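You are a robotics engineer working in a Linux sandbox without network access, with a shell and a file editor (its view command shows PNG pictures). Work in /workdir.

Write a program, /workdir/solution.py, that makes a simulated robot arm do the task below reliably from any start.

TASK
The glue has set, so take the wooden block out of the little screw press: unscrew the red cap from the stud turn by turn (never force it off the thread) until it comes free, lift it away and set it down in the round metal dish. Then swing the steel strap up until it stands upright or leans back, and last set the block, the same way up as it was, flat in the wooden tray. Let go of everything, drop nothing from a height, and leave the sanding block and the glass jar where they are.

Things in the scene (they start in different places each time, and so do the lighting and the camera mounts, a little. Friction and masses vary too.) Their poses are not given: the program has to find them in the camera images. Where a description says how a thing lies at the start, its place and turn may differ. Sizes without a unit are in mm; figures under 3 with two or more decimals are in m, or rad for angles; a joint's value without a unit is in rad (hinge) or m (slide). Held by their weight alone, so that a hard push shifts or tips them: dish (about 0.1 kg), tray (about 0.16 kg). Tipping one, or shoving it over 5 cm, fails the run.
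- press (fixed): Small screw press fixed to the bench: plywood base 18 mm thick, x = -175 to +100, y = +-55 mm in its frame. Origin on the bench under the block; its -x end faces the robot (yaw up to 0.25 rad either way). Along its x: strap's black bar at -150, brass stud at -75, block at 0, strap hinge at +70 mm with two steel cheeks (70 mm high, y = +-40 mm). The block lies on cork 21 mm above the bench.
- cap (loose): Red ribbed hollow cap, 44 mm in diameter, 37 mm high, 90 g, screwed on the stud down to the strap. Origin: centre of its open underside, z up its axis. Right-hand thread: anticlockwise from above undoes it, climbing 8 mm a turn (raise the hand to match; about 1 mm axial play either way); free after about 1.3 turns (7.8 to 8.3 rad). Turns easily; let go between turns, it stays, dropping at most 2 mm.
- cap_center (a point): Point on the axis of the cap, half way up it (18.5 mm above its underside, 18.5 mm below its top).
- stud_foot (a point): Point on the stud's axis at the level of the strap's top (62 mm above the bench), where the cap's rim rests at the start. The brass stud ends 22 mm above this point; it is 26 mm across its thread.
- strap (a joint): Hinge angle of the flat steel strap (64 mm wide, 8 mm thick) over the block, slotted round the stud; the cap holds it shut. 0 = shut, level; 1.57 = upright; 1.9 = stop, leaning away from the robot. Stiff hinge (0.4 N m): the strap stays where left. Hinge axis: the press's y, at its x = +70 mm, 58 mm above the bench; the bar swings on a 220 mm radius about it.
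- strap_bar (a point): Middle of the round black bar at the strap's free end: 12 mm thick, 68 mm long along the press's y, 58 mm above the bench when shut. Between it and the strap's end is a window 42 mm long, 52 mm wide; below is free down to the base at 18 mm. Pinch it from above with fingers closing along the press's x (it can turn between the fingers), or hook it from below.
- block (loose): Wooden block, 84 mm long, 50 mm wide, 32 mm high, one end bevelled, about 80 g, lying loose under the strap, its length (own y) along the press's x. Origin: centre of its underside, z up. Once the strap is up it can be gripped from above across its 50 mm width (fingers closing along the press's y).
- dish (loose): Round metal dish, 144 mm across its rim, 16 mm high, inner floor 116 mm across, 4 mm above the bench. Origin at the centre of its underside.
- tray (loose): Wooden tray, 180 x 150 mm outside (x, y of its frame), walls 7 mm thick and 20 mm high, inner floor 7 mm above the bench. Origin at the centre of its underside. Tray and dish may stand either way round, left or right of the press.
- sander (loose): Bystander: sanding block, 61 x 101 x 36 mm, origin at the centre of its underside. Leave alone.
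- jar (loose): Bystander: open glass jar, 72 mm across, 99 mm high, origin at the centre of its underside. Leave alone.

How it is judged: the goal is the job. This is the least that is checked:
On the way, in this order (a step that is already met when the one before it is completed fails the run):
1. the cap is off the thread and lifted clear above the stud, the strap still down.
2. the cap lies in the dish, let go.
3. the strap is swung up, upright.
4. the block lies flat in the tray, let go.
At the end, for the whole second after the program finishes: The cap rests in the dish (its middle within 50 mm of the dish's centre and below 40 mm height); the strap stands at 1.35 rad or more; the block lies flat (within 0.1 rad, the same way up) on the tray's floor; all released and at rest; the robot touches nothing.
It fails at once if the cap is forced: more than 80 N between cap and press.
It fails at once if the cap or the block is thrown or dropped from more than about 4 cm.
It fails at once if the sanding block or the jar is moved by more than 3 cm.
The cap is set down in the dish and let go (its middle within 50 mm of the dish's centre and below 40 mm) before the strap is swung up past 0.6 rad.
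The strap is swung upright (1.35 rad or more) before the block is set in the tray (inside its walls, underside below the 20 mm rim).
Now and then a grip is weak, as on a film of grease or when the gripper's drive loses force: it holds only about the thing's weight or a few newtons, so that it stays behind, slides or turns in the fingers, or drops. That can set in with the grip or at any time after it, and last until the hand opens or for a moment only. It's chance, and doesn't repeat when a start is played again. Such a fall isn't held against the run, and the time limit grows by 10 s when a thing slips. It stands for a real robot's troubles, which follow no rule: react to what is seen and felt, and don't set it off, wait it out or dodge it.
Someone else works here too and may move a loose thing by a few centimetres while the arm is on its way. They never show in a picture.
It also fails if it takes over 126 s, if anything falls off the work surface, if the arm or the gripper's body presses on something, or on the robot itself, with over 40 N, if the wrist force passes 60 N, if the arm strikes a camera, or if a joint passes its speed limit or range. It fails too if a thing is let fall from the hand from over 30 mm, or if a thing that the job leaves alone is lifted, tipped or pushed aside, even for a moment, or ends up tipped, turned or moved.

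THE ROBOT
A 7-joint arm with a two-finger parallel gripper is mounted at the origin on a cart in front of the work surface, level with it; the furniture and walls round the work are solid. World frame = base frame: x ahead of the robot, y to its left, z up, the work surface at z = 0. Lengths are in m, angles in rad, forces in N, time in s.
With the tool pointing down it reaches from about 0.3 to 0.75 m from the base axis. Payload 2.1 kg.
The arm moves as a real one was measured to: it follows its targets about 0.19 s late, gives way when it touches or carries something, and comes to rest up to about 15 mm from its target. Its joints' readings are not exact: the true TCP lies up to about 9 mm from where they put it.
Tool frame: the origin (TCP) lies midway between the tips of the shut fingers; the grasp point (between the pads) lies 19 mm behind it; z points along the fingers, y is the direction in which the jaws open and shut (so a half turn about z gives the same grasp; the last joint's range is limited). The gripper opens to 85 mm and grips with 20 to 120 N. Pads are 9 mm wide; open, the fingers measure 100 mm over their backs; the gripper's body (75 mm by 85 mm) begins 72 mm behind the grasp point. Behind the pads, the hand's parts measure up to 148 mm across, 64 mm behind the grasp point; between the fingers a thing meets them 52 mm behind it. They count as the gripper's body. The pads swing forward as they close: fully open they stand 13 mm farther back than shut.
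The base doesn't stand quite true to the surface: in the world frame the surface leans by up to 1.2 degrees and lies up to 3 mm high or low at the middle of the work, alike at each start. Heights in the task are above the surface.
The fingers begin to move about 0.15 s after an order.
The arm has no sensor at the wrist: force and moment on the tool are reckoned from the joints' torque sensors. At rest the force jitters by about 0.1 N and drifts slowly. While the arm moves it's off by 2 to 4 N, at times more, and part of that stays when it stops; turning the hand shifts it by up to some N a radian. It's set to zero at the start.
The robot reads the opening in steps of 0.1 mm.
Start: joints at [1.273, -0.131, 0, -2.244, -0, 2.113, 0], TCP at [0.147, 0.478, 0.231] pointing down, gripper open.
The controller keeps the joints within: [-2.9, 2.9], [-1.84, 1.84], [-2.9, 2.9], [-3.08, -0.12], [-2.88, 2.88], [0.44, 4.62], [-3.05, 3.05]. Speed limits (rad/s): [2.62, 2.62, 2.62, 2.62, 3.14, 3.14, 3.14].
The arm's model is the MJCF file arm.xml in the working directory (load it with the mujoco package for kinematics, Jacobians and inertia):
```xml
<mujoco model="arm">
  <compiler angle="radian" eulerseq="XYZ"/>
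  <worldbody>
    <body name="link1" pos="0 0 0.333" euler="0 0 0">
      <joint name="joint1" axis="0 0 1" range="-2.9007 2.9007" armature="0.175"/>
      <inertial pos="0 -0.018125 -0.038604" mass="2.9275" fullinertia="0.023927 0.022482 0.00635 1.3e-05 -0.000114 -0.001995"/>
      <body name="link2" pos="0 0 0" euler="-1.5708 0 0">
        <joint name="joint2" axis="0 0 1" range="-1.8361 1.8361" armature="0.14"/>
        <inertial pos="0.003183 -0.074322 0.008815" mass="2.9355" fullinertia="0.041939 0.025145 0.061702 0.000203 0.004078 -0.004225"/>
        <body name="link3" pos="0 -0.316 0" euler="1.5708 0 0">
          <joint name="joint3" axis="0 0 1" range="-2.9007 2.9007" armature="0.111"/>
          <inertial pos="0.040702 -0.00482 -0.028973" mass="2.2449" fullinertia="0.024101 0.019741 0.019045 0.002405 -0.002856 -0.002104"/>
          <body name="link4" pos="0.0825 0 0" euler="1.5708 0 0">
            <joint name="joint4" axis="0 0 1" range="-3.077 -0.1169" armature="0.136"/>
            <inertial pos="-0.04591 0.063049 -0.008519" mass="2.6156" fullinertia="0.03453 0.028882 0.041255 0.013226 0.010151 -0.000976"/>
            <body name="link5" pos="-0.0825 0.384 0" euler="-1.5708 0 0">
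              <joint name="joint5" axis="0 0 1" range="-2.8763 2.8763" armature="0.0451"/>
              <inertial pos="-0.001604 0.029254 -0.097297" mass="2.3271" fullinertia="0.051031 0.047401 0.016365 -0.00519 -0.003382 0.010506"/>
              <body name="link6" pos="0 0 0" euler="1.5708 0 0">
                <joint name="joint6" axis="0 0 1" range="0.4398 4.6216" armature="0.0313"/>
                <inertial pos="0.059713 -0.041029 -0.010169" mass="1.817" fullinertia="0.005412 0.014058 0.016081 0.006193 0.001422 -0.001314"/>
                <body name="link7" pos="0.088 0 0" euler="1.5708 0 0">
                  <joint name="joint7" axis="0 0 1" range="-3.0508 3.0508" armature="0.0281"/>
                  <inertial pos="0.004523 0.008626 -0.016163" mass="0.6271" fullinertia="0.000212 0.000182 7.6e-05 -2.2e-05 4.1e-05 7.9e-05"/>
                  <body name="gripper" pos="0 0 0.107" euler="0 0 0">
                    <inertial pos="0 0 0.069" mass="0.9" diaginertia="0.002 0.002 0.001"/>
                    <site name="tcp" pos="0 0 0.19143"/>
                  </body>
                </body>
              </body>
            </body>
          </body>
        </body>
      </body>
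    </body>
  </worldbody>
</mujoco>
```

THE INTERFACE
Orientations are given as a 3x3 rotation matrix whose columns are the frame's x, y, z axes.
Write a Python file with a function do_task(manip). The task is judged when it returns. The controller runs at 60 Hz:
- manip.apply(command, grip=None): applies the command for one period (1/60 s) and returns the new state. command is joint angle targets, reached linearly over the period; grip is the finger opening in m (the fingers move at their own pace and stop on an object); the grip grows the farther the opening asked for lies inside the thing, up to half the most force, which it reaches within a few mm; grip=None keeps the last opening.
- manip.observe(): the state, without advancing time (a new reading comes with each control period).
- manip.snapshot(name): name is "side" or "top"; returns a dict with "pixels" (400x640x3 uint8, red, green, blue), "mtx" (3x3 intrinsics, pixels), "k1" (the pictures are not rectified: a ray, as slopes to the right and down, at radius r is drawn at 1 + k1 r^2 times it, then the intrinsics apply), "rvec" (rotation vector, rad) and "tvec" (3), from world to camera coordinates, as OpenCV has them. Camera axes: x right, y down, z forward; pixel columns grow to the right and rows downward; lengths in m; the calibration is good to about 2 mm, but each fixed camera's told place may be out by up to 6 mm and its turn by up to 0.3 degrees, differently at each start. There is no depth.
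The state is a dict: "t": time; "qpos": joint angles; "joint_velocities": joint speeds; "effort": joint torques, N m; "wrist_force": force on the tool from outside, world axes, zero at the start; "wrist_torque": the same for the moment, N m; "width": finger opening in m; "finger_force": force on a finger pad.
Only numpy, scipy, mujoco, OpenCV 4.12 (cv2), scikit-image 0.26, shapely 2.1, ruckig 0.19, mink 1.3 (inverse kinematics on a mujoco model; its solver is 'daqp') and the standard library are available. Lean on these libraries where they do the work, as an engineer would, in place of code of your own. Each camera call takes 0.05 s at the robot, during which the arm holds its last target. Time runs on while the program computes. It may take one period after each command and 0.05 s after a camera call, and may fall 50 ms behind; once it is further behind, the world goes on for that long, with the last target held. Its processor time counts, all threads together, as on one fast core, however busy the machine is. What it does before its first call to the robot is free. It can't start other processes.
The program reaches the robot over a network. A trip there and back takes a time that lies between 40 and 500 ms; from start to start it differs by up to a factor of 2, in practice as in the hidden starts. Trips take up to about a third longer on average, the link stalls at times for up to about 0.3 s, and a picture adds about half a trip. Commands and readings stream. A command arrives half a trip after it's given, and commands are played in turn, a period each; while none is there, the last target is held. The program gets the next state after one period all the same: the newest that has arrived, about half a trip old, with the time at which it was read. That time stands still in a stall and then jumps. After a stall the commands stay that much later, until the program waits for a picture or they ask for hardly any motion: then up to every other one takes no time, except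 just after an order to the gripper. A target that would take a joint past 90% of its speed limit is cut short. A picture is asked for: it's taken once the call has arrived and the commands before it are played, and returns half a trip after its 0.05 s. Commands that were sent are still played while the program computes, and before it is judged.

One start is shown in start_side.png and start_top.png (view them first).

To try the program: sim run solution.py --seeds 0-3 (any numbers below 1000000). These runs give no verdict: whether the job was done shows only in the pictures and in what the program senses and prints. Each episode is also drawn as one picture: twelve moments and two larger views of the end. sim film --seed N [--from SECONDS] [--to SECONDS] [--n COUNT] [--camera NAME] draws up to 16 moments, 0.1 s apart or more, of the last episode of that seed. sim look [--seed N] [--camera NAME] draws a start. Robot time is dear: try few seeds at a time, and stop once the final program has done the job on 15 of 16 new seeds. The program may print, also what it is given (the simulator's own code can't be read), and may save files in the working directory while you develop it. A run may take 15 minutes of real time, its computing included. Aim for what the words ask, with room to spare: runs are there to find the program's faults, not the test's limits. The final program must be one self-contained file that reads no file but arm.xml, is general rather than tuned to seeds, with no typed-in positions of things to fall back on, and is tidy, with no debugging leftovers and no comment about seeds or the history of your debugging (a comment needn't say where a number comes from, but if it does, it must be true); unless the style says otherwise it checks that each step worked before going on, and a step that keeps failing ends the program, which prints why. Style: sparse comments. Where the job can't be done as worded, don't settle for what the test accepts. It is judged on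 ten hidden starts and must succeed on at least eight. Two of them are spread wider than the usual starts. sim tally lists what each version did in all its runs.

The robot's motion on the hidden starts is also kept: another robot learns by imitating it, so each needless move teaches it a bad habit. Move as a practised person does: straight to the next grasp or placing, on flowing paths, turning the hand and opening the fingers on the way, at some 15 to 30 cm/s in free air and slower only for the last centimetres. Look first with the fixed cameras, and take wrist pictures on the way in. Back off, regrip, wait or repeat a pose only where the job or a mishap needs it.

View /workdir/start_side.png

View /workdir/start_top.png

```bash
cd /workdir; ls -la; sim --help; sim run --help; sim look --help; sim film --help; nproc
```

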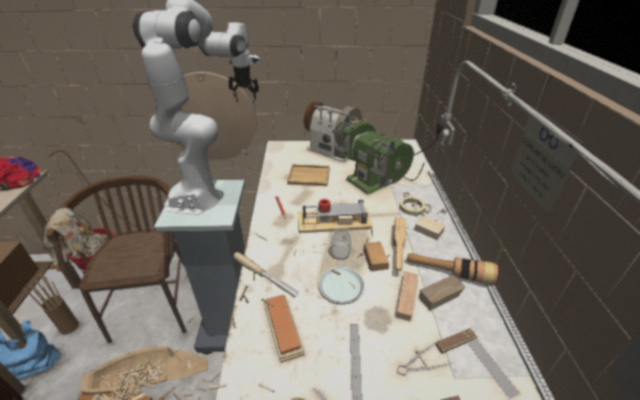

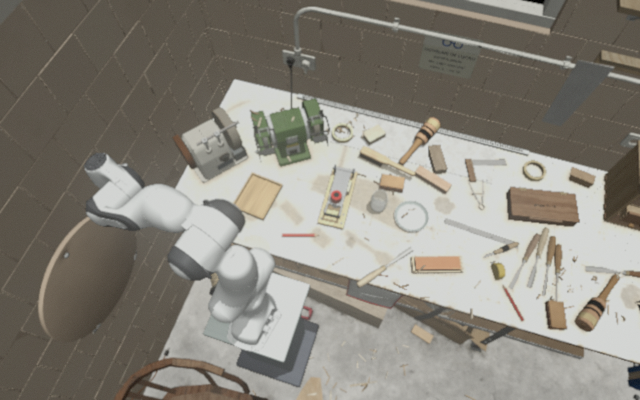

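```text
total 724
drwxr-xr-x  3 agent agent   4096 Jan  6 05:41 .
drwxr-xr-x 23 root  root    4096 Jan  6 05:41 ..
-rw-r--r--  1 agent agent   2519 Jan  1  1970 arm.xml
drwxr-xr-x  2 agent agent   4096 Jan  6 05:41 pics
-rw-r--r--  1 agent agent 352563 Jan  1  1970 start_side.png
-rw-r--r--  1 agent agent 367352 Jan  1  1970 start_top.png
usage: sim [-h] {run,look,film,tally} ...

positional arguments:
  {run,look,film,tally}

options:
  -h, --help            show this help message and exit
usage: sim run [-h] [--seeds SEEDS] [--film] program

positional arguments:
  program

options:
  -h, --help     show this help message and exit
  --seeds SEEDS
  --film
usage: sim look [-h] [--seed SEED] [--camera CAMERA]

options:
  -h, --help       show this help message and exit
  --seed SEED
  --camera CAMERA
usage: sim film [-h] [--seed SEED] [--from START] [--to STOP] [--n N]
                [--camera CAMERA]

options:
  -h, --help       show this help message and exit
  --seed SEED
  --from START
  --to STOP
  --n N
  --camera CAMERA
4
```

```bash
cd /workdir; ls -la . pics; sim tally; sim look --seed 1; sim look --seed 2 --camera top; ls pics
```

```text
.:
total 724
drwxr-xr-x  3 agent agent   4096 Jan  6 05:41 .
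drwxr-xr-x 23 root  root    4096 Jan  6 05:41 ..
-rw-r--r--  1 agent agent   2519 Jan  1  1970 arm.xml
drwxr-xr-x  2 agent agent   4096 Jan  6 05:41 pics
-rw-r--r--  1 agent agent 352563 Jan  1  1970 start_side.png
-rw-r--r--  1 agent agent 367352 Jan  1  1970 start_top.png

pics:
total 8
drwxr-xr-x 2 agent agent 4096 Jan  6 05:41 .
drwxr-xr-x 3 agent agent 4096 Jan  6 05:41 ..
no runs yet
picture: /workdir/pics/look_1.png
picture: /workdir/pics/look_2.png
look_1.png
look_2.png
```

View /workdir/pics/look_1.png

```bash
cd /workdir; mkdir -p data; cat > grab.py <<'E'
import numpy as np, pickle, time, os
def do_task(manip):
    out={}
    s=manip.observe(); print(s)
    for n in ['top','side']:
        out[n]=manip.snapshot(n); print(manip.observe()['t'])
    out['top2']=manip.snapshot('top')
    for n in ['top','side']: print({k:v for k,v in out[n].items() if k!='pixels'})
    f='/workdir/data/g_%d.pkl'%time.time_ns()
    pickle.dump(out,open(f,'wb')); print(f)
E
time sim run grab.py --seeds 0-1; ls data pics
```

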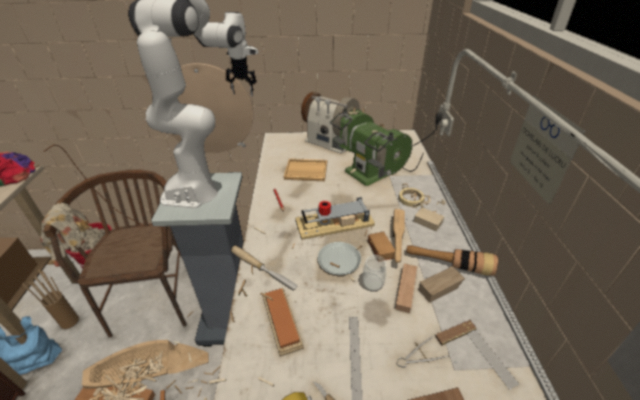

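```text
seed 0: ran (2.55 s)
  peaks (forces smoothed over 0.04 s; joint_speed as a share of its limit): {'wrist_N': 0.04, 'joint_speed': 0.0}
  printed:
    {'t': 0.0, 'qpos': array([ 1.27298930e+00, -1.31964329e-01, -1.26560325e-03, -2.24292046e+00,
           -2.51025168e-07,  2.11261899e+00,  2.02669417e-05]), 'joint_velocities': array([-8.82273937e-04, -4.16539512e-04, -1.07483704e-03,  3.40129050e-04,
            3.42933496e-04,  1.57021990e-03,  2.06453330e-05]), 'effort': array([  0.11633592, -26.53688182,   0.07128086,  22.78689091,
             0.6810498 ,   2.27994379,  -0.04219063]), 'wrist_force': array([0., 0., 0.]), 'wrist_torque': array([-0.0027591 , -0.00178469, -0.00415013]), 'finger_force': 0.0, 'width': 0.085422}
    0.2667
    0.7167
    {'mtx': array([[444.82202225,   0.        , 323.86725876],
           [  0.        , 444.82202225, 190.90538951],
           [  0.        ,   0.        ,   1.        ]]), 'k1': -0.048729798047953236, 'rvec': array([ 2.18673656, -1.59566708,  0.39138724]), 'tvec': array([-0.26477984,  0.44523139,  1.67185036])}
    {'mtx': array([[352.38832856,   0.        , 321.4063504 ],
           [  0.        , 352.38832856, 198.68140208],
           [  0.        ,   0.        ,   1.        ]]), 'k1': -0.02467465167774996, 'rvec': array([ 2.18284961, -0.07616615,  0.01621124]), 'tvec': array([-0.50666429,  0.01244751,  1.44121193])}
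    /workdir/data/g_1799214777192879120.pkl
seed 1: ran (2.91 s)
  peaks (forces smoothed over 0.04 s; joint_speed as a share of its limit): {'wrist_N': 0.04, 'joint_speed': 0.0}
  printed:
    {'t': 0.0, 'qpos': array([ 1.27300226e+00, -1.31952448e-01, -1.28368266e-03, -2.24293337e+00,
            3.41113888e-06,  2.11265328e+00, -5.35730473e-06]), 'joint_velocities': array([-7.46577941e-04, -7.19202673e-05,  6.95580782e-04,  1.14289991e-03,
            4.59415854e-04,  8.65851739e-04,  2.86498523e-04]), 'effort': array([  0.11689821, -26.53269786,   0.07329224,  22.79187145,
             0.68477683,   2.28155072,  -0.04225614]), 'wrist_force': array([0., 0., 0.]), 'wrist_torque': array([ 0.00409539, -0.00937005,  0.00277223]), 'finger_force': 0.0, 'width': 0.085422}
    0.3583
    0.9333
    {'mtx': array([[444.82202225,   0.        , 323.86725876],
           [  0.        , 444.82202225, 190.90538951],
           [  0.        ,   0.        ,   1.        ]]), 'k1': -0.048729798047953236, 'rvec': array([ 2.17601137, -1.62835594,  0.36767418]), 'tvec': array([-0.25771912,  0.41914241,  1.677602  ])}
    {'mtx': array([[352.38832856,   0.        , 321.4063504 ],
           [  0.        , 352.38832856, 198.68140208],
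           [  0.        ,   0.        ,   1.        ]]), 'k1': -0.02467465167774996, 'rvec': array([ 2.21537746, -0.04798764,  0.01488545]), 'tvec': array([-0.50773957, -0.02195053,  1.45598918])}
    /workdir/data/g_1799214777126076062.pkl
2 run
data:
g_1799214777126076062.pkl
g_1799214777192879120.pkl

pics:
look_1.png
look_2.png

real	0m5.002s
user	0m0.025s
sys	0m0.004s
```

```bash
cd /workdir; mv data/g_1799214777192879120.pkl data/s0.pkl; mv data/g_1799214777126076062.pkl data/s1.pkl
sim run grab.py --seeds 2-23 > log.txt; python3 - <<'E'
import re,os
t=open('log.txt').read()
for m in re.finditer(r'seed (\d+):.*?\n    ([\d.]+)\n    ([\d.]+)\n.*?(/workdir/data/g_\d+.pkl)',t,re.S):
    os.rename(m[4],'data/s%s.pkl'%m[1]); print(m[1],m[2],m[3])
E
tail -3 log.txt
cat > ortho.py <<'E'
import numpy as np, cv2, pickle
def proj(c,P):
    R=cv2.Rodrigues(np.array(c['rvec']))[0]; X=P@R.T+c['tvec']; u=X[...,:2]/X[...,2:]
    u=u*(1+c['k1']*(u**2).sum(-1,keepdims=True)); K=c['mtx']
    return u*[K[0,0],K[1,1]]+K[:2,2]
def ortho(c,z=0,res=.002,xr=(.2,.85),yr=(-.55,.55)):
    xs=np.arange(xr[1],xr[0],-res); ys=np.arange(yr[1],yr[0],-res)
    X,Y=np.meshgrid(xs,ys,indexing='ij'); uv=proj(c,np.stack([X,Y,X*0+z],-1)).astype(np.float32)
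    return cv2.remap(c['pixels'],uv[...,0],uv[...,1],cv2.INTER_CUBIC)
def load(s): return pickle.load(open(f'data/s{s}.pkl','rb'))
if __name__=='__main__':
    for n in ['top','side']:
        c=load(0)[n]; print(-cv2.Rodrigues(c['rvec'])[0].T@c['tvec'])
    for k in range(2):
        ims=[ortho(load(s)['top']) for s in range(12*k,12*k+12)]
        cv2.imwrite(f'pics/o{k}.png',np.vstack([np.hstack(ims[i:i+3]) for i in range(0,12,3)])[...,::-1])
E
python3 ortho.py
```

View /workdir/pics/o0.png

View /workdir/pics/o1.png

```text
2 0.3167 0.7917
3 0.3167 0.7333
4 0.35 0.8417
5 0.45 0.8583
6 0.2333 0.6167
7 0.5 1.0583
8 0.2917 0.725
9 0.3 0.675
10 0.3833 0.9083
11 0.35 0.9333
12 0.3667 0.9
13 0.3083 0.7
14 0.3417 0.7917
15 0.4167 0.9167
16 0.325 0.95
17 0.225 0.625
18 0.3417 0.7
19 0.2833 0.75
20 0.3083 0.7
21 0.3833 0.925
22 0.2667 0.8167
23 0.3333 0.8083
           [  0.        ,   0.        ,   1.        ]]), 'k1': -0.02467465167774996, 'rvec': array([2.18678319e+00, 1.55265516e-03, 2.81129274e-02]), 'tvec': array([-0.4898562 , -0.01412849,  1.45835353])}
    /workdir/data/g_1799214957879578597.pkl
22 run
[-0.29781527 -0.39430774  1.67906238]
[ 0.44832073 -1.20085489  0.83121087]
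```

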